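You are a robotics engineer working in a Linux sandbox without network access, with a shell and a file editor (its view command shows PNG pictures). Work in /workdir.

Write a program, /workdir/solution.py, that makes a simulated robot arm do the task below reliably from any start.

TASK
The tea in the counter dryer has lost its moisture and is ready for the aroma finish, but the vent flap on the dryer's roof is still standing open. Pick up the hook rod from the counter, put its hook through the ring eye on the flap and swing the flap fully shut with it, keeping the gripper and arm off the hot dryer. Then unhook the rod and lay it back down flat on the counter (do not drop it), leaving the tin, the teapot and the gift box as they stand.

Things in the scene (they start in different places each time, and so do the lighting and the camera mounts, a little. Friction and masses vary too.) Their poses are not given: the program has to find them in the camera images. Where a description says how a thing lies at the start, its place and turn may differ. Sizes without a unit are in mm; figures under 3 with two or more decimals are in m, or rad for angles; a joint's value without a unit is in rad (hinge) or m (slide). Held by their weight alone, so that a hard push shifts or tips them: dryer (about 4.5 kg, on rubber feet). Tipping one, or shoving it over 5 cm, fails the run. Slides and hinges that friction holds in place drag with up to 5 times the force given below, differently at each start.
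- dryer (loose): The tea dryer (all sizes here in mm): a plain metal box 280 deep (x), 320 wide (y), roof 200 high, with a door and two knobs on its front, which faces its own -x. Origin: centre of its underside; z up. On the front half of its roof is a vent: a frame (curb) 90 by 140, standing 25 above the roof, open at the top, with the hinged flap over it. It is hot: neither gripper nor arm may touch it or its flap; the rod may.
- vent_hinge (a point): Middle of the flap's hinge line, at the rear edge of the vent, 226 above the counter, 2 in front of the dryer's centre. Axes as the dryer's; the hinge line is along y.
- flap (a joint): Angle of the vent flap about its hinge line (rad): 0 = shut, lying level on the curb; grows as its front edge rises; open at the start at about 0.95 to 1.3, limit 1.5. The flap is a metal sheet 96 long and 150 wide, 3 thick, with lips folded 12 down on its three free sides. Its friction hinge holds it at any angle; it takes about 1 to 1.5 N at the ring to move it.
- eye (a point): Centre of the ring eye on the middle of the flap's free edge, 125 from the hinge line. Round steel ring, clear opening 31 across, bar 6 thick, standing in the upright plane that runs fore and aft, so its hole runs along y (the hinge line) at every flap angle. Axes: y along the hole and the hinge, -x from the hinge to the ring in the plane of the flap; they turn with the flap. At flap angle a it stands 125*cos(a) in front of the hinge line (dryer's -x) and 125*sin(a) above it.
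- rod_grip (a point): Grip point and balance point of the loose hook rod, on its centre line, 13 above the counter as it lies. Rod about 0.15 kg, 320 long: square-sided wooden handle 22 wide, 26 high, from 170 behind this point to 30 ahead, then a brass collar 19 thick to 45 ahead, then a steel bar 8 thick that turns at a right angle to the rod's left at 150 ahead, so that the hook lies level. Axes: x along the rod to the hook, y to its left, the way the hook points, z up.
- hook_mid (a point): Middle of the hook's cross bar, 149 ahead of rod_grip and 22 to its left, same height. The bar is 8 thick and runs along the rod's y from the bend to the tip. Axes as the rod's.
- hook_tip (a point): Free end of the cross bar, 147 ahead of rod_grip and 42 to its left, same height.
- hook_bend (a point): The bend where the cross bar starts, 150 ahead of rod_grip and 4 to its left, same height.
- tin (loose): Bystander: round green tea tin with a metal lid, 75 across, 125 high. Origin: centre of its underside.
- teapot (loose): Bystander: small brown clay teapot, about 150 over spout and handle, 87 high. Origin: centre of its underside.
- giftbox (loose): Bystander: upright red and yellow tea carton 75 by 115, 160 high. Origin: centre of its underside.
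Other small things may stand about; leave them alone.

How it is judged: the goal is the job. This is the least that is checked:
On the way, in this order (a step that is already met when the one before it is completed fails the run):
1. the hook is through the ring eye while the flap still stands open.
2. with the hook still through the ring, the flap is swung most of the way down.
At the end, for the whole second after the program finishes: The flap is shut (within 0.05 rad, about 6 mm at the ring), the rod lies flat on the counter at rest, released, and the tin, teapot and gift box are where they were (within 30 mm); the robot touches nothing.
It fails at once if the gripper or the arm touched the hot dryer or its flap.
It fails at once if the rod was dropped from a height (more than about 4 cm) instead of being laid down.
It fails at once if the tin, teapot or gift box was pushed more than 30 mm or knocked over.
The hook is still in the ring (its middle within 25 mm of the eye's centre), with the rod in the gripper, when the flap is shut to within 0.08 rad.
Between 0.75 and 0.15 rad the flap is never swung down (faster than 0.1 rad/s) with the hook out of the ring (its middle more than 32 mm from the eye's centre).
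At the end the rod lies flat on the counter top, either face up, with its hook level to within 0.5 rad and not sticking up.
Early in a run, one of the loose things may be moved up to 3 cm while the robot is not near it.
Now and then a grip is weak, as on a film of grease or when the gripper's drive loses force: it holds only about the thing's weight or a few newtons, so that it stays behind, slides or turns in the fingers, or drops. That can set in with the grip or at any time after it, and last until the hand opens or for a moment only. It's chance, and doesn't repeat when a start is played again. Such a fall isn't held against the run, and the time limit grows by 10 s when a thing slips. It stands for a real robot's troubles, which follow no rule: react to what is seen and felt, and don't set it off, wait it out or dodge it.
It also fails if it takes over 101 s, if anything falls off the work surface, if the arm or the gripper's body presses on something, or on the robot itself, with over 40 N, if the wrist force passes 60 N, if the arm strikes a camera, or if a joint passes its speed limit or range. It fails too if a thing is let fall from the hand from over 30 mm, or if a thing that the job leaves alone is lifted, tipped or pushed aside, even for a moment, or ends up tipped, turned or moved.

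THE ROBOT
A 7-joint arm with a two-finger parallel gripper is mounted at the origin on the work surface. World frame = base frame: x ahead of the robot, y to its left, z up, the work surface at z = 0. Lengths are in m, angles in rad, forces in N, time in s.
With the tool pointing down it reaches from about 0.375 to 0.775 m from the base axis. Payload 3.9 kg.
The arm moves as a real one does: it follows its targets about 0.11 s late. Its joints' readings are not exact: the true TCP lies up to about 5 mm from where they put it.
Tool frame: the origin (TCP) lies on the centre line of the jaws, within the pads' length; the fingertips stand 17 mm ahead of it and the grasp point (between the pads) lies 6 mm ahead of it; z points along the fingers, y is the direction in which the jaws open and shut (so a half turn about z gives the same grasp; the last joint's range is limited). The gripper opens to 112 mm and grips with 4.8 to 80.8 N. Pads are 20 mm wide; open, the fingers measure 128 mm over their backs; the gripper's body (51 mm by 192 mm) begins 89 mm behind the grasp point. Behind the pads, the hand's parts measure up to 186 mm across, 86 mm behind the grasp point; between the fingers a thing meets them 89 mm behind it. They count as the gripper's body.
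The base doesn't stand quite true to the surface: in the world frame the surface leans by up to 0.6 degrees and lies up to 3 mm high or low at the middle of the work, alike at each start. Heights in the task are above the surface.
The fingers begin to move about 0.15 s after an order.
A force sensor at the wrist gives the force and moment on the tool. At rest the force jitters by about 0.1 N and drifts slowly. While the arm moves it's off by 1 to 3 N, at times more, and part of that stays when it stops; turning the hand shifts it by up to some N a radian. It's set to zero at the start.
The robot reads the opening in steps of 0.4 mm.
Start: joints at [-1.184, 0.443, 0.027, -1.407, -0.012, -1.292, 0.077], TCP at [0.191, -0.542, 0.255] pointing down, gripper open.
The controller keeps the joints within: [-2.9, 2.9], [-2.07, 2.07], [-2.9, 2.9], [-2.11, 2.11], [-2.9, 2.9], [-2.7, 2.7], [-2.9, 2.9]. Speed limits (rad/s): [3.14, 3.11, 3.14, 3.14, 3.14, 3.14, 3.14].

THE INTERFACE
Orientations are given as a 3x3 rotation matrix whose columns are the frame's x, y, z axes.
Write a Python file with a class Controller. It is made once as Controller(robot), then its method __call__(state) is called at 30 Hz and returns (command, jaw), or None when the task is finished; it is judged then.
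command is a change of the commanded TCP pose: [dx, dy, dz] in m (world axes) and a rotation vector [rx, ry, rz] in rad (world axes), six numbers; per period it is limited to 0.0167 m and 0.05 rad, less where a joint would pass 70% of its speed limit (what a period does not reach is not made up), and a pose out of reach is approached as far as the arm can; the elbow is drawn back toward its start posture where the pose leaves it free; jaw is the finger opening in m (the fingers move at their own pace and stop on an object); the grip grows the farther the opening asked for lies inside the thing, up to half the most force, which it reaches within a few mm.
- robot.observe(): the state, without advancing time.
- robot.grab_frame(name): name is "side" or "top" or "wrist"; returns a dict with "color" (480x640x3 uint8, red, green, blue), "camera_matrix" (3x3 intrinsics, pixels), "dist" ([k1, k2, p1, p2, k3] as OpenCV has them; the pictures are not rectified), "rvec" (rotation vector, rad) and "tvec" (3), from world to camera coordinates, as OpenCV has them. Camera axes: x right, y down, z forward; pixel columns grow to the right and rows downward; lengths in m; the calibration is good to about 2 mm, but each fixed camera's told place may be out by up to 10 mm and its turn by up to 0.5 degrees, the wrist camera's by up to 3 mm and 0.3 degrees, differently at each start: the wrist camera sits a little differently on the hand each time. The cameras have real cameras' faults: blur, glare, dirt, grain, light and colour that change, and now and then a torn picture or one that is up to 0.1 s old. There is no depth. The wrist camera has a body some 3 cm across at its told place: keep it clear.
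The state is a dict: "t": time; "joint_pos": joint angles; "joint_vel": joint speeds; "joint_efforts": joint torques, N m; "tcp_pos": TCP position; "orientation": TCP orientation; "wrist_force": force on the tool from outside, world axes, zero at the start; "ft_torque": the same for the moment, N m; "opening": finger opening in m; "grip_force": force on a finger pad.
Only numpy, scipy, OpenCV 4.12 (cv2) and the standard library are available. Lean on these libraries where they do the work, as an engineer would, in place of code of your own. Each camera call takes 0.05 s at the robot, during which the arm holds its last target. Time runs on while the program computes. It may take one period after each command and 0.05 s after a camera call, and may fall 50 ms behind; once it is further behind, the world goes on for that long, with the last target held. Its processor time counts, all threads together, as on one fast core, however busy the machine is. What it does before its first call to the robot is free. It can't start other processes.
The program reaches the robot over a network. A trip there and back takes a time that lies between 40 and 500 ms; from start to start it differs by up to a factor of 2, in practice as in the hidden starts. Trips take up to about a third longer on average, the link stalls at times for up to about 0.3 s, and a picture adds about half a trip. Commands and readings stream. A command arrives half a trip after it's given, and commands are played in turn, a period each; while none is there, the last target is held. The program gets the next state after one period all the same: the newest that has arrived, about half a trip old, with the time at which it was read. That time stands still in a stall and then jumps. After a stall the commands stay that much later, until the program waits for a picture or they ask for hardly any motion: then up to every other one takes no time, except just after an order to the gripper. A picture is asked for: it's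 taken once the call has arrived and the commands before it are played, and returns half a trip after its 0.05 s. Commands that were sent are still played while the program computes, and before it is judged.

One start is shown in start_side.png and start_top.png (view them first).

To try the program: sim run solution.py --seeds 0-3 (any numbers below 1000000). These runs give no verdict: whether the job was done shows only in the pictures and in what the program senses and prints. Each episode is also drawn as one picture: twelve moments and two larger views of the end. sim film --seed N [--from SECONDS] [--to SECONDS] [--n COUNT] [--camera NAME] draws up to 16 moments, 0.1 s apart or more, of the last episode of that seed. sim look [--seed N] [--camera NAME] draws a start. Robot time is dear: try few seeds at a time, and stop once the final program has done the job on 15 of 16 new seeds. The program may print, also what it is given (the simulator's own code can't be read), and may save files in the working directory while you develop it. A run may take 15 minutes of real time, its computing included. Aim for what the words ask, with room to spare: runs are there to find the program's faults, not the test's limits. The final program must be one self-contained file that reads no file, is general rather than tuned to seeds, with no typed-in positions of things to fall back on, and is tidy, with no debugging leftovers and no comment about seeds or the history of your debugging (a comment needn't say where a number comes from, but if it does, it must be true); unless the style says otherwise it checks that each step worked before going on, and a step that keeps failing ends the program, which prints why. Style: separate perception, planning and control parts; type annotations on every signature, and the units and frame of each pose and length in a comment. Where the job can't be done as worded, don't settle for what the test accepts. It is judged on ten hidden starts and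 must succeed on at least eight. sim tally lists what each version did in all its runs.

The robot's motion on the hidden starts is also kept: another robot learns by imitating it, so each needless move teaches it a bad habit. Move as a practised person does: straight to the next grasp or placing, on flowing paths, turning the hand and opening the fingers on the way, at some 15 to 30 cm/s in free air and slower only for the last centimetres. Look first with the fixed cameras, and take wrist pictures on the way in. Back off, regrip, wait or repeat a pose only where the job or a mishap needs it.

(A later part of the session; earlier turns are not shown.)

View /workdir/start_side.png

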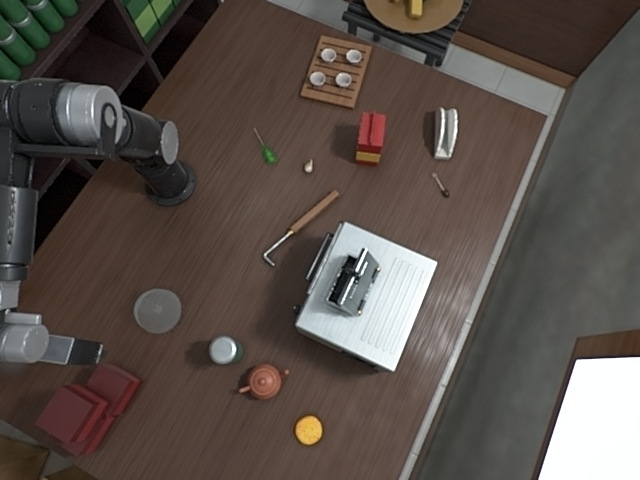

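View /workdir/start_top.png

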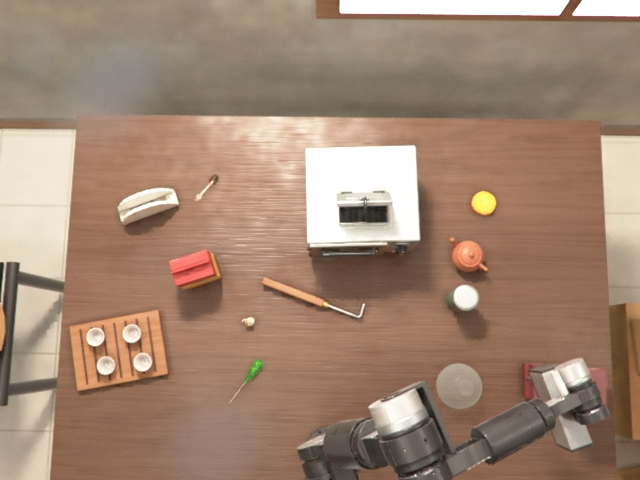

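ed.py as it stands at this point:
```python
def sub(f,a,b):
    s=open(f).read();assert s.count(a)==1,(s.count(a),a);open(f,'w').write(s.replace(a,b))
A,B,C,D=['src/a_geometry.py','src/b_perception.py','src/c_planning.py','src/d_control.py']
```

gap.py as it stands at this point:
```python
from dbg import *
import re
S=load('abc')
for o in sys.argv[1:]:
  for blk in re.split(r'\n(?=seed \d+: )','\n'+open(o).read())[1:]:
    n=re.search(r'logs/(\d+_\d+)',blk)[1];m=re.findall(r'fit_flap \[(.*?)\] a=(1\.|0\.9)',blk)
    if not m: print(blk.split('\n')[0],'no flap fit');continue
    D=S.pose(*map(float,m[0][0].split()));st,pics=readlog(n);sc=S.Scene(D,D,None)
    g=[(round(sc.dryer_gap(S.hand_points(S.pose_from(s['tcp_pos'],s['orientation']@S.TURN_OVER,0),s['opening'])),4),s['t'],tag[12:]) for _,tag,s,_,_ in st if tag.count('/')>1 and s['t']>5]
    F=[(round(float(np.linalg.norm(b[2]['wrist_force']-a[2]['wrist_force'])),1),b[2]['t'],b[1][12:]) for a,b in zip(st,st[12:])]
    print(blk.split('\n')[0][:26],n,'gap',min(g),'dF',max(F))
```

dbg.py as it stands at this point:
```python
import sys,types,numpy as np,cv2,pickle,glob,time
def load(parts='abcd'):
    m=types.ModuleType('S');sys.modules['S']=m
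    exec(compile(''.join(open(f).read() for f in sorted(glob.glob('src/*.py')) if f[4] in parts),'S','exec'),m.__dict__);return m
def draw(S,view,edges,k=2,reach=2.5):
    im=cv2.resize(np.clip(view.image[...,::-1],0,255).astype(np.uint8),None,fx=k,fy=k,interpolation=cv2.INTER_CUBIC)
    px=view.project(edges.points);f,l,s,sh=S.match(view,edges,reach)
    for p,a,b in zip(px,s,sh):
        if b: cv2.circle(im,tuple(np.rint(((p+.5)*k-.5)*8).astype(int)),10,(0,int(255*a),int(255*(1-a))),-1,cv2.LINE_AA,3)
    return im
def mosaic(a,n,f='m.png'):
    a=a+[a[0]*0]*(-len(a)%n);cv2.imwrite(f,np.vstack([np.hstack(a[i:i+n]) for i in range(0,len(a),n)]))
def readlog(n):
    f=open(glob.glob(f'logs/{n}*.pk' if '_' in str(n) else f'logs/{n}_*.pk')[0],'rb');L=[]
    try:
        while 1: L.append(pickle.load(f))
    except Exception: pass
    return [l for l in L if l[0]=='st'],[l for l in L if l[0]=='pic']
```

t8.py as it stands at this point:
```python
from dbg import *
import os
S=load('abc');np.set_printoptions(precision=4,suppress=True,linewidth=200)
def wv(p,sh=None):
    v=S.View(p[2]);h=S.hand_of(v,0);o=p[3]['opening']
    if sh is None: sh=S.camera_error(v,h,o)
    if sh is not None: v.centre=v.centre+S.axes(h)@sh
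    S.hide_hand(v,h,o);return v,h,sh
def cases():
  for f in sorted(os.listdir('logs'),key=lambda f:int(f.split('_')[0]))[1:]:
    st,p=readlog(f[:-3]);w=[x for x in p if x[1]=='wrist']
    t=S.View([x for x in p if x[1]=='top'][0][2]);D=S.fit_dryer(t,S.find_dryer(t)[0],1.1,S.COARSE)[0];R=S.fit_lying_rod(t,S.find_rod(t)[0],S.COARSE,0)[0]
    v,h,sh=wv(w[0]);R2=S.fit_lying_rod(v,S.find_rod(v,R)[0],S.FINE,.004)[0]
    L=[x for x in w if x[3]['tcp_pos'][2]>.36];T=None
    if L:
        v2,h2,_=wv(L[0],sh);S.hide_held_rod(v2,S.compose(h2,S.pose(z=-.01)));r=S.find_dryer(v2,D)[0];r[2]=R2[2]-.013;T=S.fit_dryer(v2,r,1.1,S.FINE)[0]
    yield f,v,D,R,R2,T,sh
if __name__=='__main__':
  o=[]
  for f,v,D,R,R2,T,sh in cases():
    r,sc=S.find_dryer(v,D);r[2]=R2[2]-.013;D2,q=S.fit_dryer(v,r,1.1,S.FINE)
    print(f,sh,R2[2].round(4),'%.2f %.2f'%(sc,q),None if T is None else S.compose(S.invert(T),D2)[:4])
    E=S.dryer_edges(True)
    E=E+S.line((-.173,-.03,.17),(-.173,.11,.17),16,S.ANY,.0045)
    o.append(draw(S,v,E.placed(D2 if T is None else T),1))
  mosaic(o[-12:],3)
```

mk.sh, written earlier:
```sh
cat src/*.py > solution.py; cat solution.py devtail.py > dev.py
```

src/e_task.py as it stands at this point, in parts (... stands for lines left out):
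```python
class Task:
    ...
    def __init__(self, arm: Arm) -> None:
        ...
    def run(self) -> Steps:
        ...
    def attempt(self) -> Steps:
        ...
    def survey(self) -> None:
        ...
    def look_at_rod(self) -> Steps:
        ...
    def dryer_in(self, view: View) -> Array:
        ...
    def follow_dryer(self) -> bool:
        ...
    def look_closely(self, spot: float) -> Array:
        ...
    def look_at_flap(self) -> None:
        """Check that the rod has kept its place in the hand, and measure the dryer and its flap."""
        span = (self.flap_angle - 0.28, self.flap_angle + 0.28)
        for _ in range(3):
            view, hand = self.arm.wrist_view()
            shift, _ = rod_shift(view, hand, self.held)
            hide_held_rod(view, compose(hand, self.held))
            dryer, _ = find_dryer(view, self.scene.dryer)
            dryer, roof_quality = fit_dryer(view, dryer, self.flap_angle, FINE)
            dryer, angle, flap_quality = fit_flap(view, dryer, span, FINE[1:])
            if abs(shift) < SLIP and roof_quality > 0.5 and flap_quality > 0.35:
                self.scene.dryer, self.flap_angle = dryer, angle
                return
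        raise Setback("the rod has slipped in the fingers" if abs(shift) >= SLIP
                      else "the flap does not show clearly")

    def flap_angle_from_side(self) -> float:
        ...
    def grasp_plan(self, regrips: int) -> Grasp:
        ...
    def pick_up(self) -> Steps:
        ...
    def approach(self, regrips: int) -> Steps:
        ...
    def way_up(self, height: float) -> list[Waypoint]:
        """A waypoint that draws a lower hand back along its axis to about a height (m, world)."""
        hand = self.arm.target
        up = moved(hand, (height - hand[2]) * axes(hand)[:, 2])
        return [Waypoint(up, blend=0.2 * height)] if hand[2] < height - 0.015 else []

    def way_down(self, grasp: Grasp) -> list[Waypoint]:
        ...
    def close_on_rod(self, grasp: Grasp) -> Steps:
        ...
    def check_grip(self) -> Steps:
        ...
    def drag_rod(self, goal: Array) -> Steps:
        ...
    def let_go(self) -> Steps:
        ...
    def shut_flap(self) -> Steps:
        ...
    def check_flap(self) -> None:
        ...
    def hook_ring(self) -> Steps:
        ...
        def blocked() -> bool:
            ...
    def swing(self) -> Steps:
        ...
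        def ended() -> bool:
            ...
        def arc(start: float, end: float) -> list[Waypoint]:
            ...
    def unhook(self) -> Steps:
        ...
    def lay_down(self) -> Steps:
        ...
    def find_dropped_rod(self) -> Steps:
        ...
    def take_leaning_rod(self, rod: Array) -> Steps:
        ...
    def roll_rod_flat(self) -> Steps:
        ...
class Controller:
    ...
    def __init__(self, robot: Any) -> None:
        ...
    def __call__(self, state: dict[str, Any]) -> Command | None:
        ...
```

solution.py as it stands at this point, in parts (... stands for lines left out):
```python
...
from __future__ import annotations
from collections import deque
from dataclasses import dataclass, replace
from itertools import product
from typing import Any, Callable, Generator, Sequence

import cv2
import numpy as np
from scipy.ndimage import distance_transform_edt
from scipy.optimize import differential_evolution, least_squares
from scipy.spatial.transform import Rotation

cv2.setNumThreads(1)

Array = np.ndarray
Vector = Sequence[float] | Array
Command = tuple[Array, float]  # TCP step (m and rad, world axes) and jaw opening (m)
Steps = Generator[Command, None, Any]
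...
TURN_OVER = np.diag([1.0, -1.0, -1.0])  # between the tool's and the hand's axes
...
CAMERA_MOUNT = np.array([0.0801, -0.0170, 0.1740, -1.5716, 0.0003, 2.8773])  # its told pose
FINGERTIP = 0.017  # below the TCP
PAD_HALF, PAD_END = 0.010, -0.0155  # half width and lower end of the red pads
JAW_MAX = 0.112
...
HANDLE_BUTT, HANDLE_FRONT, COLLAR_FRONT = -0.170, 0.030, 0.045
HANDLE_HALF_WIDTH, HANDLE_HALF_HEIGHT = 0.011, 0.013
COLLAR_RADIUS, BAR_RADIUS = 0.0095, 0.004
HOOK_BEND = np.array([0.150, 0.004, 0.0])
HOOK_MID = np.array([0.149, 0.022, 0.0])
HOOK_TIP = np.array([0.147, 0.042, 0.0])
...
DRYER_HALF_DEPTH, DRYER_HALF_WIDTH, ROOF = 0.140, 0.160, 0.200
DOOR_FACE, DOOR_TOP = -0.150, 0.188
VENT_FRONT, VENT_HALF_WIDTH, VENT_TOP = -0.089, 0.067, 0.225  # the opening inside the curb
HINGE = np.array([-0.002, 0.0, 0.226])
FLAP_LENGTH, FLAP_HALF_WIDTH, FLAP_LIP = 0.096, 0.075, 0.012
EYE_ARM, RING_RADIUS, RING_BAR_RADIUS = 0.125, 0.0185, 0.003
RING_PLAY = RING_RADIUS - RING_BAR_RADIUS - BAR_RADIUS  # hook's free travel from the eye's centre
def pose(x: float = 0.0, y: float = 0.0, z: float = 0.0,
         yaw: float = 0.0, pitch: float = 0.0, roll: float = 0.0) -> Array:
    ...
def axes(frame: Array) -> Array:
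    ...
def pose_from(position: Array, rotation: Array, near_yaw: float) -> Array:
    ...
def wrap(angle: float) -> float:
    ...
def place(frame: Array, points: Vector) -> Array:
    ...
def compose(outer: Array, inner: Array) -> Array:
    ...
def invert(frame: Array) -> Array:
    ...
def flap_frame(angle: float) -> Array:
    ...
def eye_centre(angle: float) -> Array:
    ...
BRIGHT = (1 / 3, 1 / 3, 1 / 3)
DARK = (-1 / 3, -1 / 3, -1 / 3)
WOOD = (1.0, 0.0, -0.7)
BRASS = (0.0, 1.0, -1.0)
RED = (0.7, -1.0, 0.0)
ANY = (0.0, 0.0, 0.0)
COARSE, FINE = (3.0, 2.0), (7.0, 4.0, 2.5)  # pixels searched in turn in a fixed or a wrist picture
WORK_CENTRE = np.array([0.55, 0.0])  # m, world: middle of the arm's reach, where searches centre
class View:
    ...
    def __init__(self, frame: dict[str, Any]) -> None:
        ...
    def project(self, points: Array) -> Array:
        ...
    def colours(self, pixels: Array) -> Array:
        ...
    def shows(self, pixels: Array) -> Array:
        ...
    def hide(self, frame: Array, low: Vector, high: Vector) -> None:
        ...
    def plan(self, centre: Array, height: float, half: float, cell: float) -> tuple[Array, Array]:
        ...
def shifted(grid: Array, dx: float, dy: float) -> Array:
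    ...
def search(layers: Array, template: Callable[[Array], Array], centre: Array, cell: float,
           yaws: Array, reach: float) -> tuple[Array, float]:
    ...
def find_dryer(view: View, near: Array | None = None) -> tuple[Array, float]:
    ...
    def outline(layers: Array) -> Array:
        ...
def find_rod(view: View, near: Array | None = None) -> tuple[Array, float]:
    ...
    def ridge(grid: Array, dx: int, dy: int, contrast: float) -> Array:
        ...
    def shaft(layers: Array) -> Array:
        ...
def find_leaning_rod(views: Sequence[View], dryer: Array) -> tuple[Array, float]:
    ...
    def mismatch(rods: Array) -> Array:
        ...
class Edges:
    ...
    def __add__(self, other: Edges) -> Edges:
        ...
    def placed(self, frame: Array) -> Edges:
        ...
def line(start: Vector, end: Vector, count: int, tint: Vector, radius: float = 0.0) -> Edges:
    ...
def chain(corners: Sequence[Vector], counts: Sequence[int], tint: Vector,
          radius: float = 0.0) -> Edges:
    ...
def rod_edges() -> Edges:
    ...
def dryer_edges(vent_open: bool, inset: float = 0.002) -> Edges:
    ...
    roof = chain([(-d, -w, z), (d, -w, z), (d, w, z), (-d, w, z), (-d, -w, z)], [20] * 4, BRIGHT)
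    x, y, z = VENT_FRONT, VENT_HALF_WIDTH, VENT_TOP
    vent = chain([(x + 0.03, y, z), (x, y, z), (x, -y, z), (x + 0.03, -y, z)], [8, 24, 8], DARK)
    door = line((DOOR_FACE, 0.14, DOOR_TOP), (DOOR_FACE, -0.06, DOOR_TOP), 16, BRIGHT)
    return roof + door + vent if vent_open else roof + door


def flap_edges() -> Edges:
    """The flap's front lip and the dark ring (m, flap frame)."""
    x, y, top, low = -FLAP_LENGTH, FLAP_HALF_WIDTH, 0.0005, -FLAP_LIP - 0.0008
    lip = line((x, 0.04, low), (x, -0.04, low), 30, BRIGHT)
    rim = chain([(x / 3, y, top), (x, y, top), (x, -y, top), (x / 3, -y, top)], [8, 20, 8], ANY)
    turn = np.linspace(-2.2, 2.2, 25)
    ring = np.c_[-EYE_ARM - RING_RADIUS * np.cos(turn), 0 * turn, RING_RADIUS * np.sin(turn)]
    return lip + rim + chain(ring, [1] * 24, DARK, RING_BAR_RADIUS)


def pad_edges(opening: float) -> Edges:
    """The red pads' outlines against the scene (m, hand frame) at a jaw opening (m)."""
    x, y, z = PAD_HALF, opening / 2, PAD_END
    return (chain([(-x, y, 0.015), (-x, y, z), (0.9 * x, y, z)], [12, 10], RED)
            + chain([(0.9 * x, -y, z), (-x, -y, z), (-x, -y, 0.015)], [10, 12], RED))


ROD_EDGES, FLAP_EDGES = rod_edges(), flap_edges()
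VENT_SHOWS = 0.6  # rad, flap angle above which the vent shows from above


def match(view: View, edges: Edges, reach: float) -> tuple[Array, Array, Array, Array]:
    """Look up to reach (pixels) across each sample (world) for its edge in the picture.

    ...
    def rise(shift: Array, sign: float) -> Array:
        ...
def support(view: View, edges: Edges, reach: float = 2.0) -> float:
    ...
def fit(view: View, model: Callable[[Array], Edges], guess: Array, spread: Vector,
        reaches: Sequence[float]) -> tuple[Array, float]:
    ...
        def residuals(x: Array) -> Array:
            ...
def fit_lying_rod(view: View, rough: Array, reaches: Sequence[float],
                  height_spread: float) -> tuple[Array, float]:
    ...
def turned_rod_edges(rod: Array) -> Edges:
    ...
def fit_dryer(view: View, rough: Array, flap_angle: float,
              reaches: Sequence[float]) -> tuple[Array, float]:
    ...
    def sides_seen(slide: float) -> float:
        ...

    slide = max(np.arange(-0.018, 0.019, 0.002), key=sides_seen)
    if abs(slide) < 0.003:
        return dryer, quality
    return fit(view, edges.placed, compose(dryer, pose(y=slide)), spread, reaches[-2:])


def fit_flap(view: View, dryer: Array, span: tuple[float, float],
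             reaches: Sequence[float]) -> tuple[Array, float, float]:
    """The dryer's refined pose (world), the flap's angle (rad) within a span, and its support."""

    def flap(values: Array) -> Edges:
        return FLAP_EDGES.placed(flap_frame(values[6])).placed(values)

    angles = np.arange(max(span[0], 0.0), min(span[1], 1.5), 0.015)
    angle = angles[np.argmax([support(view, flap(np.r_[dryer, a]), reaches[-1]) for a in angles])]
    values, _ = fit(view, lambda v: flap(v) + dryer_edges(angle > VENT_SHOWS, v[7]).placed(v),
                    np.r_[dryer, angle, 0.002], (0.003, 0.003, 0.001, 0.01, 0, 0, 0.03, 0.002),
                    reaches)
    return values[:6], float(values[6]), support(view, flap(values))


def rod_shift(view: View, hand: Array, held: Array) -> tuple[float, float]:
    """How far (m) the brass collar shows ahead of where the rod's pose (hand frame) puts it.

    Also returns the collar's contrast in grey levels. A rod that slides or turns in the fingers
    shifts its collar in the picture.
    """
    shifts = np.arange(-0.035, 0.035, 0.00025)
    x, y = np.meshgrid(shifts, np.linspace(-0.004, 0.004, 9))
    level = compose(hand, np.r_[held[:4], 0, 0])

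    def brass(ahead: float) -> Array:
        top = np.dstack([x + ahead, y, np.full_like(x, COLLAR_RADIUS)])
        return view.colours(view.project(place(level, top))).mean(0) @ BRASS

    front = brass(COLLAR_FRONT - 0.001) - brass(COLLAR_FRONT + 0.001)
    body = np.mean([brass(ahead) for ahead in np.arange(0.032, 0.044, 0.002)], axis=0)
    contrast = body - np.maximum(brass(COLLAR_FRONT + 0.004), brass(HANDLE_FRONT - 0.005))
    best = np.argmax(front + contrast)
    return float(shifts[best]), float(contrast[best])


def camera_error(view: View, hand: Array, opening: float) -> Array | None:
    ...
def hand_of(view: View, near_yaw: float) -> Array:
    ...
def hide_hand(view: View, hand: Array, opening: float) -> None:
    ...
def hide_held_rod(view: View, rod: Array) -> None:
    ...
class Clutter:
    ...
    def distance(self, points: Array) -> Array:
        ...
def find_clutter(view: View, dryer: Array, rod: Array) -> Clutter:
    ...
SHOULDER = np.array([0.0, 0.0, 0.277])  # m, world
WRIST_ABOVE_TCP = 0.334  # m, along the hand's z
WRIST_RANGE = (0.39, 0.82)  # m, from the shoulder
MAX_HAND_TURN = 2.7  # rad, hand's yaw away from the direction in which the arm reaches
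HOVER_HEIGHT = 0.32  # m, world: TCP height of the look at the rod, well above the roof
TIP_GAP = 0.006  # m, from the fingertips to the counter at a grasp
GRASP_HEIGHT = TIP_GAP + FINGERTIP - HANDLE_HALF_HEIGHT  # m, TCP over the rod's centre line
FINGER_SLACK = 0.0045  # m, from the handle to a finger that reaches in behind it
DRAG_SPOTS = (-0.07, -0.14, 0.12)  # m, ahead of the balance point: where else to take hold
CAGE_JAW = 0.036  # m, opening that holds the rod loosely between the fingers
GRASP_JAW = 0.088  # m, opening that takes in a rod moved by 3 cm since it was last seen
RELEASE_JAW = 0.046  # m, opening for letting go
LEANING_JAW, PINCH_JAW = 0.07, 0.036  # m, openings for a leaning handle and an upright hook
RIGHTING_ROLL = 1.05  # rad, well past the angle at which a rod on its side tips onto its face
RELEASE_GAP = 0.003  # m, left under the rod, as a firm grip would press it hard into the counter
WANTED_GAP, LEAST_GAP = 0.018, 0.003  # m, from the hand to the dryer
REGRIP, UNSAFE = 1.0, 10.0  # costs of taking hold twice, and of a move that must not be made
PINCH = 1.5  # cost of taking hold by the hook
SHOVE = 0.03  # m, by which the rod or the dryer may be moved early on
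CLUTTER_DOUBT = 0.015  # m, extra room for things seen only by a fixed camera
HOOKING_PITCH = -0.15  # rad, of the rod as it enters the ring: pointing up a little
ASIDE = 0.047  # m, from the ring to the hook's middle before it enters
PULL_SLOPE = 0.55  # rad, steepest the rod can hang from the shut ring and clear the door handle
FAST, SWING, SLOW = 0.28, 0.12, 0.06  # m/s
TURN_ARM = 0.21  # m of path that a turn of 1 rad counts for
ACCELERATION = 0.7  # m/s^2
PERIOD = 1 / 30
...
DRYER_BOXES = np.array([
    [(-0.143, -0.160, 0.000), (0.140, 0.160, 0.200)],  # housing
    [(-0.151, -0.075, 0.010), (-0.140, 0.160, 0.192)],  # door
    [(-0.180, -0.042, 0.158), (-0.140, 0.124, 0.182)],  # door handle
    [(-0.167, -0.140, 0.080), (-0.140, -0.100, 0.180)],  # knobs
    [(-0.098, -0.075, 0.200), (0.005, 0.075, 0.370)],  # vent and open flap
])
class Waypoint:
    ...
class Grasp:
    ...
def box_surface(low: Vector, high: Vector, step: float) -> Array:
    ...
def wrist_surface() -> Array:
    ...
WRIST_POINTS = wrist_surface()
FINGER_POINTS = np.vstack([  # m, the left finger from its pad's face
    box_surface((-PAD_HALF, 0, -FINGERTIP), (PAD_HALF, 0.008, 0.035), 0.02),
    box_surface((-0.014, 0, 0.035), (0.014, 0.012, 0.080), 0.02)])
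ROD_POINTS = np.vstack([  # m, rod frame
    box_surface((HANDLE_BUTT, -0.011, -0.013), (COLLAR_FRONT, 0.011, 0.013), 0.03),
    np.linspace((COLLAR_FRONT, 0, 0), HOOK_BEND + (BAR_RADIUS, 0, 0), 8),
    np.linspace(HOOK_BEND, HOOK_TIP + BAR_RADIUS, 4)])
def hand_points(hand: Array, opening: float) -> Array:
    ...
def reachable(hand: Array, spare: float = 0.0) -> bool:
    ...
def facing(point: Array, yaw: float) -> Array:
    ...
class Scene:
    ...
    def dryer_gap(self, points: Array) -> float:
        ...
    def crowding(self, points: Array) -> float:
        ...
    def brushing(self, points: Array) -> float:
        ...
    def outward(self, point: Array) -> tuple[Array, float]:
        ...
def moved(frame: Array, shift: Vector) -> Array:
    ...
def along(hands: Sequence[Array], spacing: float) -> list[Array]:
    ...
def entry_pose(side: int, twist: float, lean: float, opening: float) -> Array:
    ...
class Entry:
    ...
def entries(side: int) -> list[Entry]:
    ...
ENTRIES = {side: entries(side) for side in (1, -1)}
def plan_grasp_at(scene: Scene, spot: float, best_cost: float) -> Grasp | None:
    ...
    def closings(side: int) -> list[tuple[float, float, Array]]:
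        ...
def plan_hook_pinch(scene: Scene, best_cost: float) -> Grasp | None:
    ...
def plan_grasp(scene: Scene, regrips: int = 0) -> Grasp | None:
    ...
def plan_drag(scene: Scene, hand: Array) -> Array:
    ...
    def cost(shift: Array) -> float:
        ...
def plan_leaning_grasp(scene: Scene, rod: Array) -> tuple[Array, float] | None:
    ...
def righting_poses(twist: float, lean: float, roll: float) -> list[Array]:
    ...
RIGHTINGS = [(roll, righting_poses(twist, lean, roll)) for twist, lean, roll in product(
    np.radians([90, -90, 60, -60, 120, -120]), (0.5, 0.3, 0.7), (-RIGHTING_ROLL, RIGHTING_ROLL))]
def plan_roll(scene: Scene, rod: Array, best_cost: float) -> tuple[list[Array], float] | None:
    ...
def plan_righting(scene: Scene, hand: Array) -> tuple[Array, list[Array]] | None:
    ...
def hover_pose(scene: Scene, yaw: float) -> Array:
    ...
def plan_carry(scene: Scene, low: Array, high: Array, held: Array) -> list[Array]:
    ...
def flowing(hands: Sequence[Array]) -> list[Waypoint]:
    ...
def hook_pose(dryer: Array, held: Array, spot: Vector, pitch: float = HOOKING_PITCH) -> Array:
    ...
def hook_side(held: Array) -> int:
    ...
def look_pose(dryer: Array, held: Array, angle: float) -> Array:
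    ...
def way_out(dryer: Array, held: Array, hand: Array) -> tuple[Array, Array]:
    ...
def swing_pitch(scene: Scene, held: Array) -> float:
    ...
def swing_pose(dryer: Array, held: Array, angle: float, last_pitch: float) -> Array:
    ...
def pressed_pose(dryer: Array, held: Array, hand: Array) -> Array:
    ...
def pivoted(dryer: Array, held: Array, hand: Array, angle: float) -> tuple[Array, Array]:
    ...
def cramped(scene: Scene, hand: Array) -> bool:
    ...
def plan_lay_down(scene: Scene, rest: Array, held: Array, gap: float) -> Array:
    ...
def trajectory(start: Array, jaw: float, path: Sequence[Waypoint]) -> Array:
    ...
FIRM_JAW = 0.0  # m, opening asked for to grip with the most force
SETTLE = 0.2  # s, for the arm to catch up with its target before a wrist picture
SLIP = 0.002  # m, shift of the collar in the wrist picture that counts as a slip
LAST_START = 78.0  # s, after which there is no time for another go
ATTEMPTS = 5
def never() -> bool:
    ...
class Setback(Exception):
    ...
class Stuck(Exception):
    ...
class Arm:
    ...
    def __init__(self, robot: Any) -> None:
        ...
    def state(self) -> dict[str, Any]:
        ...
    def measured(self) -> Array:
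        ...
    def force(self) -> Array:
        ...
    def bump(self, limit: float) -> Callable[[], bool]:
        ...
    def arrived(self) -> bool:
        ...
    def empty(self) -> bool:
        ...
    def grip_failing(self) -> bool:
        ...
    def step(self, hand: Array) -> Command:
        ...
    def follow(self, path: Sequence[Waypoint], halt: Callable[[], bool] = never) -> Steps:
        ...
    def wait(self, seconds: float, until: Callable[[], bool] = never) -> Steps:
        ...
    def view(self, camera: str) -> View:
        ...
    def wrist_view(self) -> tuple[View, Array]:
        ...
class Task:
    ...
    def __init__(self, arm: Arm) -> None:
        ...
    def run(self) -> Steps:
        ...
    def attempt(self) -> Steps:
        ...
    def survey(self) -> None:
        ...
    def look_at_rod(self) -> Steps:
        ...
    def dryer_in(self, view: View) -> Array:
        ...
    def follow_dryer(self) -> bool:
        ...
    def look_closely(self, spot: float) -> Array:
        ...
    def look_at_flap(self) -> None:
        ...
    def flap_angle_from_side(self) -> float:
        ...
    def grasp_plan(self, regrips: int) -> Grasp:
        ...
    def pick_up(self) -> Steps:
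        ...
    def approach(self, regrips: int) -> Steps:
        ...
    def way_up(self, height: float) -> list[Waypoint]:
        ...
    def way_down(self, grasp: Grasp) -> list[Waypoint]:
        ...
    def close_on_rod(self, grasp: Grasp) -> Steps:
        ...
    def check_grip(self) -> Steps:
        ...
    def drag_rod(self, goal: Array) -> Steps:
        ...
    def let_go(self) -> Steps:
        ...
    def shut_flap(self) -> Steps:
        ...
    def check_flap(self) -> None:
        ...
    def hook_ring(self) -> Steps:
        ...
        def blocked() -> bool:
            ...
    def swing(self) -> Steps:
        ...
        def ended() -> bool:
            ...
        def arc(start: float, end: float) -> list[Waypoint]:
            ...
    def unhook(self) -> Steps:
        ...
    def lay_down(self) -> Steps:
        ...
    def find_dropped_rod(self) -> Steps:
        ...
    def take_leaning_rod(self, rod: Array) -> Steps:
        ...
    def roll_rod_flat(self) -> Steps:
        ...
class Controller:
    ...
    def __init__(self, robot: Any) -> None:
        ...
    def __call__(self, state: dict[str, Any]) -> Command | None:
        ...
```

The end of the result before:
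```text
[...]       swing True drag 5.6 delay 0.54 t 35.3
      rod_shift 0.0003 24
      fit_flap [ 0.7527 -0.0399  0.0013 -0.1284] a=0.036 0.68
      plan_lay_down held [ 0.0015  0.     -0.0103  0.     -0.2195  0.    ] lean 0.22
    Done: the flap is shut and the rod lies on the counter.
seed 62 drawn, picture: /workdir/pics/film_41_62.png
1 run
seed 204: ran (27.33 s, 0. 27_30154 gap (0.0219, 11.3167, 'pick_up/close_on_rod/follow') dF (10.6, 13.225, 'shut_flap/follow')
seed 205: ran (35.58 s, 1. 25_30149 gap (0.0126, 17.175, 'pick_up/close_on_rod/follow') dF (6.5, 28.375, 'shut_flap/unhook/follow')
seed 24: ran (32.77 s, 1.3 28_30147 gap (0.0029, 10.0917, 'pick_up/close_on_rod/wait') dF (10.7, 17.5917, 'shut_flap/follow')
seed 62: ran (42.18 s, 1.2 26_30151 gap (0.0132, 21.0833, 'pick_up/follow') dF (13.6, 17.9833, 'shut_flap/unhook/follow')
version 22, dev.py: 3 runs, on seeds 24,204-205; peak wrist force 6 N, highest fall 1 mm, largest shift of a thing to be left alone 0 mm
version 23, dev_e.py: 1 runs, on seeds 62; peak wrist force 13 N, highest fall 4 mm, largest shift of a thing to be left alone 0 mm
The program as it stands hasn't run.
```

```bash
cd /workdir && python3 - <<'E'
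from ed import *
T='src/e_task.py'
sub(T,'''        """A waypoint that draws a lower hand back along its axis to about a height (m, world)."""
        hand = self.arm.target
        up = moved(hand, (height - hand[2]) * axes(hand)[:, 2])
        return [Waypoint(up, blend=0.2 * height)] if hand[2] < height - 0.015 else []
''','''        """A waypoint that lifts a lower hand to about a height (m, world).

        A hand that leans away from the dryer draws back along its axis; any other rights itself.
        """
        hand, back = self.arm.target, axes(self.arm.target)[:, 2]
        up = pose(*hand[:2], height, hand[3])
        if back @ self.scene.outward(hand[:3])[0] > 0:
            up = moved(hand, (height - hand[2]) * back)
        return [Waypoint(up, blend=0.2 * height)] if hand[2] < height - 0.015 else []
''')
sub(T,"(self.flap_angle - 0.28, self.flap_angle + 0.28)","(self.flap_angle - 0.33, self.flap_angle + 0.33)")
E
sh mk.sh
(cat dev.py; cat <<'E'

def _g(s): return 30. if not getattr(s,'second',0) else s._d
def _st(s,v): s._d=v
Task.drag=property(_g,_st)
_cf=Task.check_flap
def _c(s):
    if not getattr(s,'second',0): s.second=1;raise Setback('forced')
    _cf(s)
Task.check_flap=_c
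_ld=Task.lay_down
def _l2(s):
    s.second=1;return (yield from _ld(s))
Task.lay_down=_l2
E
) > dev_f.py; for s in 204 100; do sim run dev_f.py --seeds $s --film > o$s.txt & done; wait; cat o204.txt o100.txt| grep -vE 'find_dryer|fit_dryer|_rod|plan_grasp'; python3 gap.py o204.txt o100.txt
python3 -c "
from dbg import *
import os,itertools
for f in sorted(os.listdir('logs'),key=lambda f:int(f.split('_')[0])):
  st,p=readlog(f[:-3]);g=[(round(s['grip_force'],1),s['t']) for _,tag,s,tg,j in st if j==0 and .007<s['opening']<.027]
  r=[(k,round(v[0][1],1),len(v)) for k,v in ((k,list(v)) for k,v in itertools.groupby(g,lambda x:x[0])) if 1<k<38 and len(v)>4]
  if r: print(f,r)
"
```

```text
seed 204: ran (40.74 s, 1.12 s of it while the program computed)
  peaks (forces smoothed over 0.04 s; joint_speed as a share of its limit): {'wrist_N': 19.17, 'joint_speed': 0.46}
  printed:
    logs/29_2257.pk
      dryer shift False [0. 0.] 4.3333
      camera_error [ 0.001  -0.0011  0.0005]
      rod_shift 0.0095 26
      rod_shift 0.0000 20
      fit_flap [ 0.7325  0.1715 -0.0003 -0.1694] a=1.144 0.67
      swing True drag 30.0 delay 0.51 t 17.9
    Setback at 19.2 s: forced.
      plan_lay_down held [ 0.0095  0.     -0.0105  0.     -0.1339  0.    ] lean 0.13
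      rod_shift 0.0008 21
      rod_shift 0.0000 15
      fit_flap [ 0.734   0.1753 -0.0001 -0.1702] a=0.135 0.43
      swing True drag 3.5 delay 0.46 t 33.6
      rod_shift 0.0005 6
      fit_flap [ 0.728   0.1709 -0.0001 -0.1682] a=0.080 0.83
      plan_lay_down held [ 0.0008  0.     -0.0095  0.     -0.0346  0.    ] lean 0.04
    Done: the flap is shut and the rod lies on the counter.
seed 204 drawn, picture: /workdir/pics/film_45_204.png
1 run
seed 100: ran (47.51 s, 1.12 s of it while the program computed)
  peaks (forces smoothed over 0.04 s; joint_speed as a share of its limit): {'wrist_N': 10.92, 'joint_speed': 0.46}
  printed:
    logs/30_2254.pk
      dryer shift True [-0.0196  0.0079] 5.3667
      camera_error [ 0.0019 -0.0007 -0.0004]
      close look [-0.0012 -0.0011 -0.0002]
      rod_shift -0.0005 37
      rod_shift 0.0000 30
      fit_flap [ 0.688  -0.0137 -0.0013 -0.2824] a=1.292 0.79
      fit_flap [ 0.6803 -0.0176 -0.0013 -0.2671] a=0.095 0.59
      swing False drag 30.0 delay 0.52 t 22.2
    Setback at 23.9 s: the flap was not felt to reach its stop.
      plan_lay_down held [-0.0005  0.     -0.0105  0.     -0.456   0.    ] lean 0.45
      rod_shift 0.0000 46
      rod_shift -0.0002 33
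      fit_flap [ 0.6889 -0.013  -0.0009 -0.2835] a=-0.024 0.85
      swing True drag 2.7 delay 0.58 t 39.6
      rod_shift -0.0007 39
      fit_flap [ 0.6803 -0.0175 -0.0009 -0.2693] a=0.002 0.37
      plan_lay_down held [ 0.      0.     -0.0102  0.     -0.0986  0.    ] lean 0.10
    Done: the flap is shut and the rod lies on the counter.
seed 100 drawn, picture: /workdir/pics/film_44_100.png
1 run
seed 204: ran (40.74 s, 1. 29_2257 gap (0.0204, 21.8583, '_l2/lay_down/let_go/wait') dF (21.0, 18.8667, 'shut_flap/unhook/follow')
seed 100: ran (47.51 s, 1. 30_2254 gap (0.0165, 9.225, 'pick_up/close_on_rod/follow') dF (13.1, 23.15, 'shut_flap/unhook/follow')
15_5768.pk [(35.9, 31.4, 13), (35.9, 32.0, 18), (35.8, 32.6, 5), (35.9, 32.7, 14), (35.9, 33.2, 34), (35.8, 34.4, 15), (35.9, 34.9, 42)]
22_27478.pk [(11.9, 8.3, 6)]
23_27471.pk [(8.9, 9.0, 17), (16.5, 13.9, 16)]
26_30151.pk [(10.0, 16.1, 9)]
27_30154.pk [(19.5, 8.1, 15)]
```

```bash
cd /workdir && cat > t16.py <<'E'
from t8 import *
o=[]
for n,D in (('29_2257',S.pose(.7325,.1715,-.0003,-.1694)),('30_2254',S.pose(.688,-.0137,-.0013,-.2824))):
    st,p=readlog(n);w=[x for x in p if x[1]=='wrist'];sh=wv(w[0])[2];x=w[-2];v,h,_=wv(x,sh);S.hide_held_rod(v,S.compose(h,S.pose(z=-.01)))
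    print(x[3]['t'],[round(S.support(v,S.FLAP_EDGES.placed(S.flap_frame(a)).placed(D),2.5),2) for a in np.arange(0,.3,.03)])
    r=S.find_dryer(v,D)[0];d,q=S.fit_dryer(v,r,0,S.FINE);print(r,d,q,S.fit_flap(v,d,(-.33,.33),S.FINE[1:]),S.fit_flap(v,D,(-.33,.33),S.FINE[1:]))
    for a in (0,.135):o.append(draw(S,v,(S.FLAP_EDGES.placed(S.flap_frame(a))+S.dryer_edges(False)).placed(D),2)[:560,:960])
    for i,(_,tag,s,tg,j) in enumerate(st):
      if n[0]=='2' and 29.5<s['t']<35 and i%4==0: print('%.1f'%s['t'],tag[-16:],S.place(S.invert(D),S.place(S.compose(S.pose_from(s['tcp_pos'],s['orientation']@S.TURN_OVER,tg[3]),S.pose(z=-.0095)),S.HOOK_MID)),s['wrist_force'].round(1))
mosaic(o,2)
E
python3 t16.py
```

View /workdir/m.png

```text
30.6 [0.58, 0.58, 0.42, 0.39, 0.38, 0.41, 0.45, 0.27, 0.24, 0.22]
[ 0.7355  0.171  -0.0003 -0.1694 -0.      0.    ] [ 0.734   0.1747 -0.0003 -0.1707  0.      0.    ] 0.9306244639598785 (array([ 0.7343,  0.1745, -0.0007, -0.1694,  0.    ,  0.    ]), -0.025414477320931033, 0.37316413223135814) (array([ 0.7331,  0.1718, -0.0004, -0.1688,  0.    ,  0.    ]), 0.000529456322207543, 0.5616002653280403)
29.6 shut_flap/follow [-0.1805 -0.1326  0.2857] [ 0.1  0.4 -2.2]
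29.8 shut_flap/follow [-0.1782 -0.105   0.3049] [-3.  -0.1 -3.6]
29.9 shut_flap/follow [-0.1514 -0.0811  0.3194] [-1.1 -0.1 -1.9]
30.1 t/shut_flap/wait [-0.1239 -0.0636  0.3246] [ 2.8 -0.1 -2.8]
30.2 hook_ring/follow [-0.1072 -0.0542  0.3276] [ 2.1  0.9 -1.4]
30.8 hook_ring/follow [-0.095  -0.0475  0.3273] [ 0.2 -0.1 -1.7]
30.9 hook_ring/follow [-0.095  -0.0472  0.3272] [ 0.6 -0.5 -1.3]
31.1 hook_ring/follow [-0.0951 -0.046   0.3267] [ 1.5  0.9 -0.4]
31.2 hook_ring/follow [-0.0972 -0.0456  0.3135] [ 1.2 -0.3 -1.3]
31.3 hook_ring/follow [-0.101  -0.0454  0.3009] [ 0.7 -0.5 -0.1]
31.5 hook_ring/follow [-0.1096 -0.0449  0.2777] [ 1.5  2.5 -2. ]
31.6 hook_ring/follow [-0.1166 -0.0443  0.2618] [ 1.2  0.5 -2.8]
31.7 hook_ring/follow [-0.1238 -0.042   0.249 ] [ 0.7 -1.8 -2.5]
31.9 hook_ring/follow [-0.1262 -0.0316  0.2439] [-0.  -1.4 -2.4]
32.0 hook_ring/follow [-0.1272 -0.025   0.2419] [-0.5 -3.2 -2.5]
32.1 p/hook_ring/wait [-0.1265 -0.0174  0.2419] [-0.2 -0.8 -5.4]
32.3 p/hook_ring/wait [-0.1264 -0.0065  0.2424] [-2.3 -2.4 -6.7]
32.4 p/_/swing/follow [-0.1263  0.0012  0.2428] [-2.3 -0.9 -6.3]
32.5 p/_/swing/follow [-0.126   0.0042  0.2431] [-2.6 -1.4 -6. ]
32.6 p/_/swing/follow [-0.1257  0.004   0.2436] [-3.1 -0.3 -5.6]
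32.8 p/_/swing/follow [-0.1256  0.0038  0.2437] [-2.1 -0.8 -5.1]
33.0 p/_/swing/follow [-0.1234  0.0059  0.2383] [ 1.3  0.9 -1.1]
33.1 p/_/swing/follow [-0.1242  0.0056  0.2263] [ 0.5  0.2 -2.1]
33.2 p/_/swing/follow [-0.1249  0.0056  0.2176] [-0.3  0.5  1.2]
33.3 p/_/swing/follow [-0.1257  0.0055  0.2151] [-0.4 -0.5  2.3]
33.5 p/_/swing/follow [-0.1262  0.0051  0.2142] [-1.  -0.6  2.6]
33.6 p/_/swing/follow [-0.1268  0.0044  0.2127] [ 0.9 -0.1  3.1]
33.7 ap/unhook/follow [-0.1273  0.0041  0.2115] [1.7 0.3 3.6]
33.9 ap/unhook/follow [-0.128   0.0038  0.2099] [1.8 0.2 3.8]
34.0 ap/unhook/follow [-0.1286  0.0037  0.2089] [ 2.  -0.3  3.3]
34.1 ap/unhook/follow [-0.1291  0.0037  0.2083] [ 0.9 -0.3  2.8]
34.3 ap/unhook/follow [-0.1274  0.0031  0.2137] [ 0.7 -0.3 -1.2]
34.4 ap/unhook/follow [-0.1253  0.0037  0.2193] [ 0.4  0.4 -1.4]
34.5 ap/unhook/follow [-0.1242 -0.0022  0.2226] [ 0.8  1.3 -1.8]
34.7 ap/unhook/follow [-0.1234 -0.0177  0.2228] [-0.5  0.2 -2.8]
34.8 ap/unhook/follow [-0.1222 -0.0289  0.2228] [ 0.1 -1.3 -1.4]
34.9 ap/unhook/follow [-0.1254 -0.0432  0.2234] [ 1.6 -0.8 -0.9]
36.0583 [0.8, 0.79, 0.65, 0.51, 0.44, 0.43, 0.09, 0.09, 0.07, 0.14]
[ 0.688  -0.0137 -0.0013 -0.2824 -0.      0.    ] [ 0.6884 -0.0136 -0.0013 -0.2857  0.      0.    ] 0.9402092478388951 (array([ 0.6889, -0.0127, -0.0013, -0.2831,  0.    ,  0.    ]), -0.027609637012846244, 0.809386940491661) (array([ 0.689 , -0.0126, -0.0012, -0.2823,  0.    ,  0.    ]), -0.03193592000434689, 0.8097002000228098)
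```

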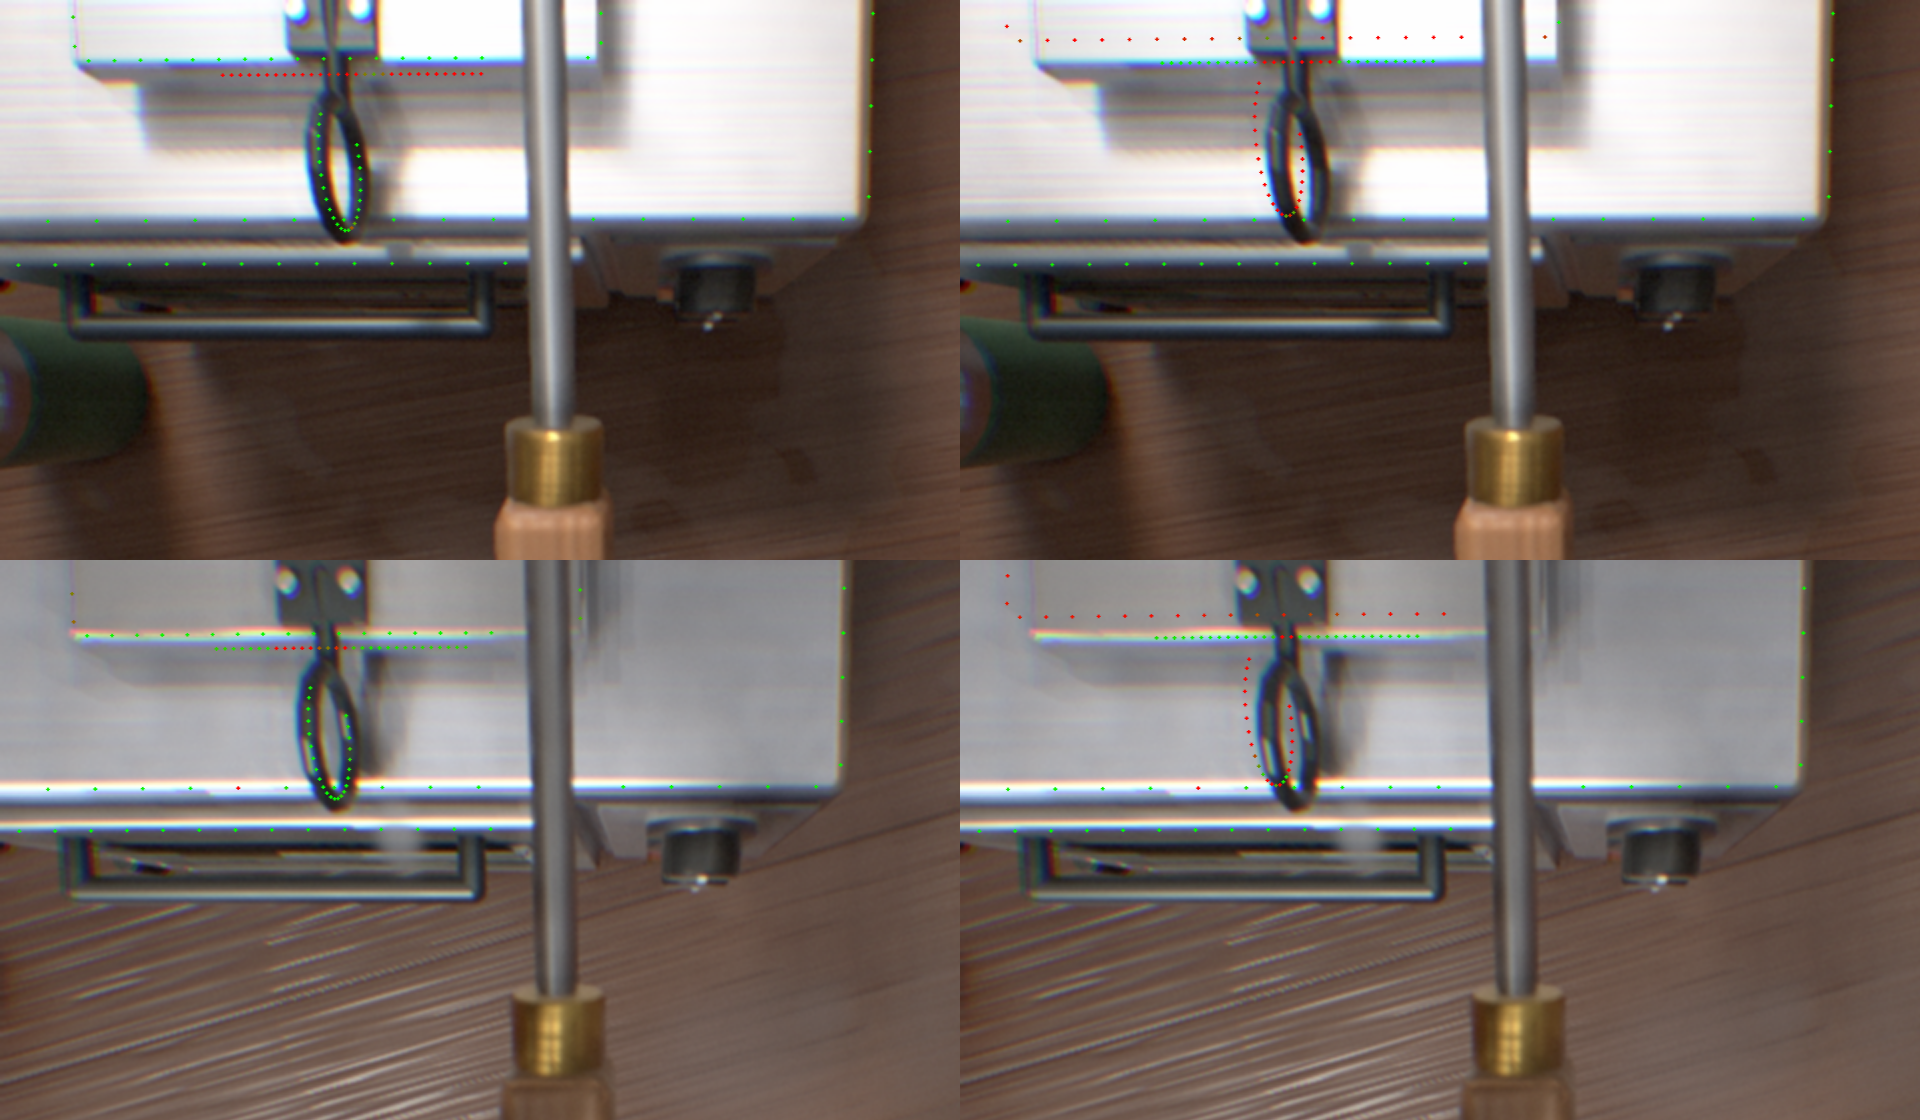

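```bash
cd /workdir && python3 - <<'E'
from ed import *
s=open(B).read()
a=s.index("def flap_edges");b=s.index("def pad_edges")
sub(B,s[a:b],'''def ring_edges() -> Edges:
    """The dark ring (m, flap frame)."""
    turn = np.linspace(-2.2, 2.2, 25)
    ring = np.c_[-EYE_ARM - RING_RADIUS * np.cos(turn), 0 * turn, RING_RADIUS * np.sin(turn)]
    return chain(ring, [1] * 24, DARK, RING_BAR_RADIUS)


def flap_edges() -> Edges:
    """The flap's front lip, its rim and the ring (m, flap frame)."""
    x, y, top, low = -FLAP_LENGTH, FLAP_HALF_WIDTH, 0.0005, -FLAP_LIP - 0.0008
    lip = line((x, 0.04, low), (x, -0.04, low), 30, BRIGHT)
    rim = chain([(x / 3, y, top), (x, y, top), (x, -y, top), (x / 3, -y, top)], [8, 20, 8], ANY)
    return lip + rim + ring_edges()


''')
sub(B,"ROD_EDGES, FLAP_EDGES = rod_edges(), flap_edges()","ROD_EDGES, RING_EDGES, FLAP_EDGES = rod_edges(), ring_edges(), flap_edges()")
s=open(B).read()
a=s.index("def fit_flap");b=s.index("def rod_shift")
sub(B,s[a:b],'''def fit_flap(view: View, dryer: Array, span: tuple[float, float],
             reaches: Sequence[float]) -> tuple[Array, float, float]:
    """The dryer's refined pose (world), the flap's angle (rad) within a span, and its support.

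    The lip and the rim can be taken for each other, so the ring helps choose among the best angles.
    """

    def flap(values: Array, edges: Edges = FLAP_EDGES) -> Edges:
        return edges.placed(flap_frame(values[6])).placed(values)

    def refined(angle: float) -> Array:
        return fit(view, lambda v: flap(v) + dryer_edges(angle > VENT_SHOWS, v[7]).placed(v),
                   np.r_[dryer, angle, 0.002], (0.003, 0.003, 0.001, 0.01, 0, 0, 0.03, 0.002),
                   reaches)[0]

    angles = np.arange(max(span[0], 0.0), min(span[1], 1.5), 0.015)
    scores = np.array([support(view, flap(np.r_[dryer, a]), reaches[0]) for a in angles])
    peaks = np.flatnonzero(scores == maximum_filter1d(scores, 7))
    values = max(map(refined, angles[peaks[np.argsort(-scores[peaks])[:3]]]),
                 key=lambda v: support(view, flap(v)) + 0.5 * support(view, flap(v, RING_EDGES)))
    return values[:6], float(values[6]), support(view, flap(values))


''')
sub(A,"import distance_transform_edt","import distance_transform_edt, maximum_filter1d")
E
cat > t17.py <<'E'
from t8 import *
import re
for f in sorted(os.listdir('logs'),key=lambda f:int(f.split('_')[0]))[1:]:
    st,p=readlog(f[:-3]);w=[x for x in p if x[1]=='wrist'];sh=wv(w[0])[2]
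    t=S.View([x for x in p if x[1]=='top'][0][2]);D=S.fit_dryer(t,S.find_dryer(t)[0],1.1,S.COARSE)[0];D[2]=-.001;o=f;k=0
    for x in w:
        if not(.02<x[3]['opening']<.024 and x[3]['tcp_pos'][2]>.24): continue
        v,h,_=wv(x,sh);S.hide_held_rod(v,S.compose(h,S.pose(z=-.01)));a0=1.12 if not k else np.arcsin(np.clip((x[3]['tcp_pos'][2]-.314)/.125,-.1,1));k+=1
        D,q=S.fit_dryer(v,S.find_dryer(v,D)[0],a0,S.FINE);t0=time.time();D,a,q2=S.fit_flap(v,D,(a0-.33,a0+.33),S.FINE[1:])
        o+=' | a0 %.2f a %.3f q %.2f %.2f ring %.2f t %.2f'%(a0,a,q,q2,S.support(v,S.RING_EDGES.placed(S.flap_frame(a)).placed(D)),time.time()-t0)
    if k:
        v=S.View([x for x in p if x[1]=='side'][-1][2]);d=S.fit_dryer(v,S.find_dryer(v,D)[0],0,S.COARSE)[0];o+=' | side %.2f'%S.fit_flap(v,d,(0,1.5),(2,1.5))[1]
        if len(p)>1 and p[0][1]=='side': v=S.View(p[0][2]);d=S.fit_dryer(v,S.find_dryer(v,D)[0],0,S.COARSE)[0];o+=' open %.2f'%S.fit_flap(v,d,(0,1.5),(2,1.5))[1]
    print(o)
E
python3 t17.py
```

```text
1_13798.pk | a0 1.12 a 1.129 q 0.97 0.59 ring 0.34 t 0.10 | a0 1.08 a 1.128 q 0.97 0.56 ring 0.32 t 0.13 | a0 1.07 a 1.128 q 0.97 0.58 ring 0.36 t 0.14 | side -0.00
2_13795.pk | a0 1.12 a 1.118 q 0.89 0.63 ring 0.25 t 0.15 | side 0.02
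3_13797.pk | a0 1.12 a 1.291 q 0.97 0.77 ring 0.67 t 0.09 | side 0.02
4_17889.pk | a0 1.12 a 1.231 q 0.96 0.65 ring 0.53 t 0.09 | side 0.05
5_17888.pk | a0 1.12 a 1.171 q 0.97 0.61 ring 0.37 t 0.10 | side 0.10
6_17892.pk | a0 1.12 a 1.265 q 0.97 0.77 ring 0.58 t 0.13 | side 0.03
7_24556.pk
8_24558.pk | a0 1.12 a 1.167 q 0.83 0.67 ring 0.38 t 0.14 | side 0.04 open 1.20
9_24557.pk | a0 1.12 a 1.062 q 0.92 0.61 ring 0.35 t 0.09 | side 0.07 open 1.08
10_24555.pk | a0 1.12 a 1.296 q 0.97 0.76 ring 0.47 t 0.14 | side 0.03 open 1.28
11_29973.pk | a0 1.12 a 0.997 q 0.81 0.53 ring 0.02 t 0.09 | side 0.35 open 1.03
12_29974.pk
13_29979.pk | a0 1.12 a 0.966 q 0.96 0.65 ring 0.29 t 0.15 | side 0.03 open 0.98
14_29972.pk | a0 1.12 a 0.968 q 0.93 0.53 ring 0.24 t 0.13 | side 0.78 open 0.98
15_5768.pk | a0 1.12 a 1.424 q 0.84 0.56 ring 0.19 t 0.13 | a0 0.25 a 0.150 q 0.93 0.71 ring 0.71 t 0.10 | side 0.15 open 1.03
16_5769.pk | a0 1.12 a 1.433 q 0.90 0.53 ring 0.11 t 0.09 | side 0.02 open 1.08
17_5771.pk | a0 1.12 a 0.967 q 0.92 0.53 ring 0.19 t 0.11 | a0 0.78 a 0.720 q 0.86 0.57 ring 0.46 t 0.16 | side 0.03 open 0.95
18_11206.pk | a0 1.12 a 1.174 q 0.95 0.67 ring 0.25 t 0.15 | side 0.02 open 1.23
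19_11208.pk | a0 1.12 a 1.039 q 0.98 0.67 ring 0.50 t 0.15 | side 0.13 open 1.12
20_11205.pk | a0 1.12 a 1.158 q 0.98 0.70 ring 0.48 t 0.15 | side 0.09 open 1.09
21_11211.pk | a0 1.12 a 1.277 q 0.96 0.69 ring 0.37 t 0.16 | a0 0.55 a 0.505 q 0.83 0.78 ring 0.54 t 0.15 | side 0.11 open 1.26
22_27478.pk | a0 1.12 a 1.143 q 0.97 0.68 ring 0.34 t 0.13 | side 0.01 open 1.18
23_27471.pk | a0 1.12 a 1.092 q 0.96 0.46 ring 0.34 t 0.13 | side 0.06 open 0.94
24_27475.pk
25_30149.pk | a0 1.12 a 1.117 q 0.95 0.64 ring 0.27 t 0.10 | side 0.01 open 1.16
26_30151.pk | a0 1.12 a 1.061 q 0.93 0.60 ring 0.32 t 0.09 | a0 0.41 a 0.193 q 0.74 0.76 ring 0.86 t 0.14 | side 0.07 open 1.06
27_30154.pk | a0 1.12 a 1.143 q 0.97 0.69 ring 0.33 t 0.13 | side 0.01 open 1.18
28_30147.pk | a0 1.12 a 1.101 q 0.97 0.65 ring 0.55 t 0.14 | side -0.00 open 1.13
29_2257.pk | a0 1.12 a 1.145 q 0.97 0.68 ring 0.27 t 0.14 | a0 0.00 a -0.017 q 0.95 0.56 ring 0.90 t 0.12 | side 0.01 open 1.18
30_2254.pk | a0 1.12 a 1.292 q 0.96 0.79 ring 0.58 t 0.14 | a0 0.09 a -0.026 q 0.94 0.81 ring 0.93 t 0.11 | side 0.03 open 1.28
```

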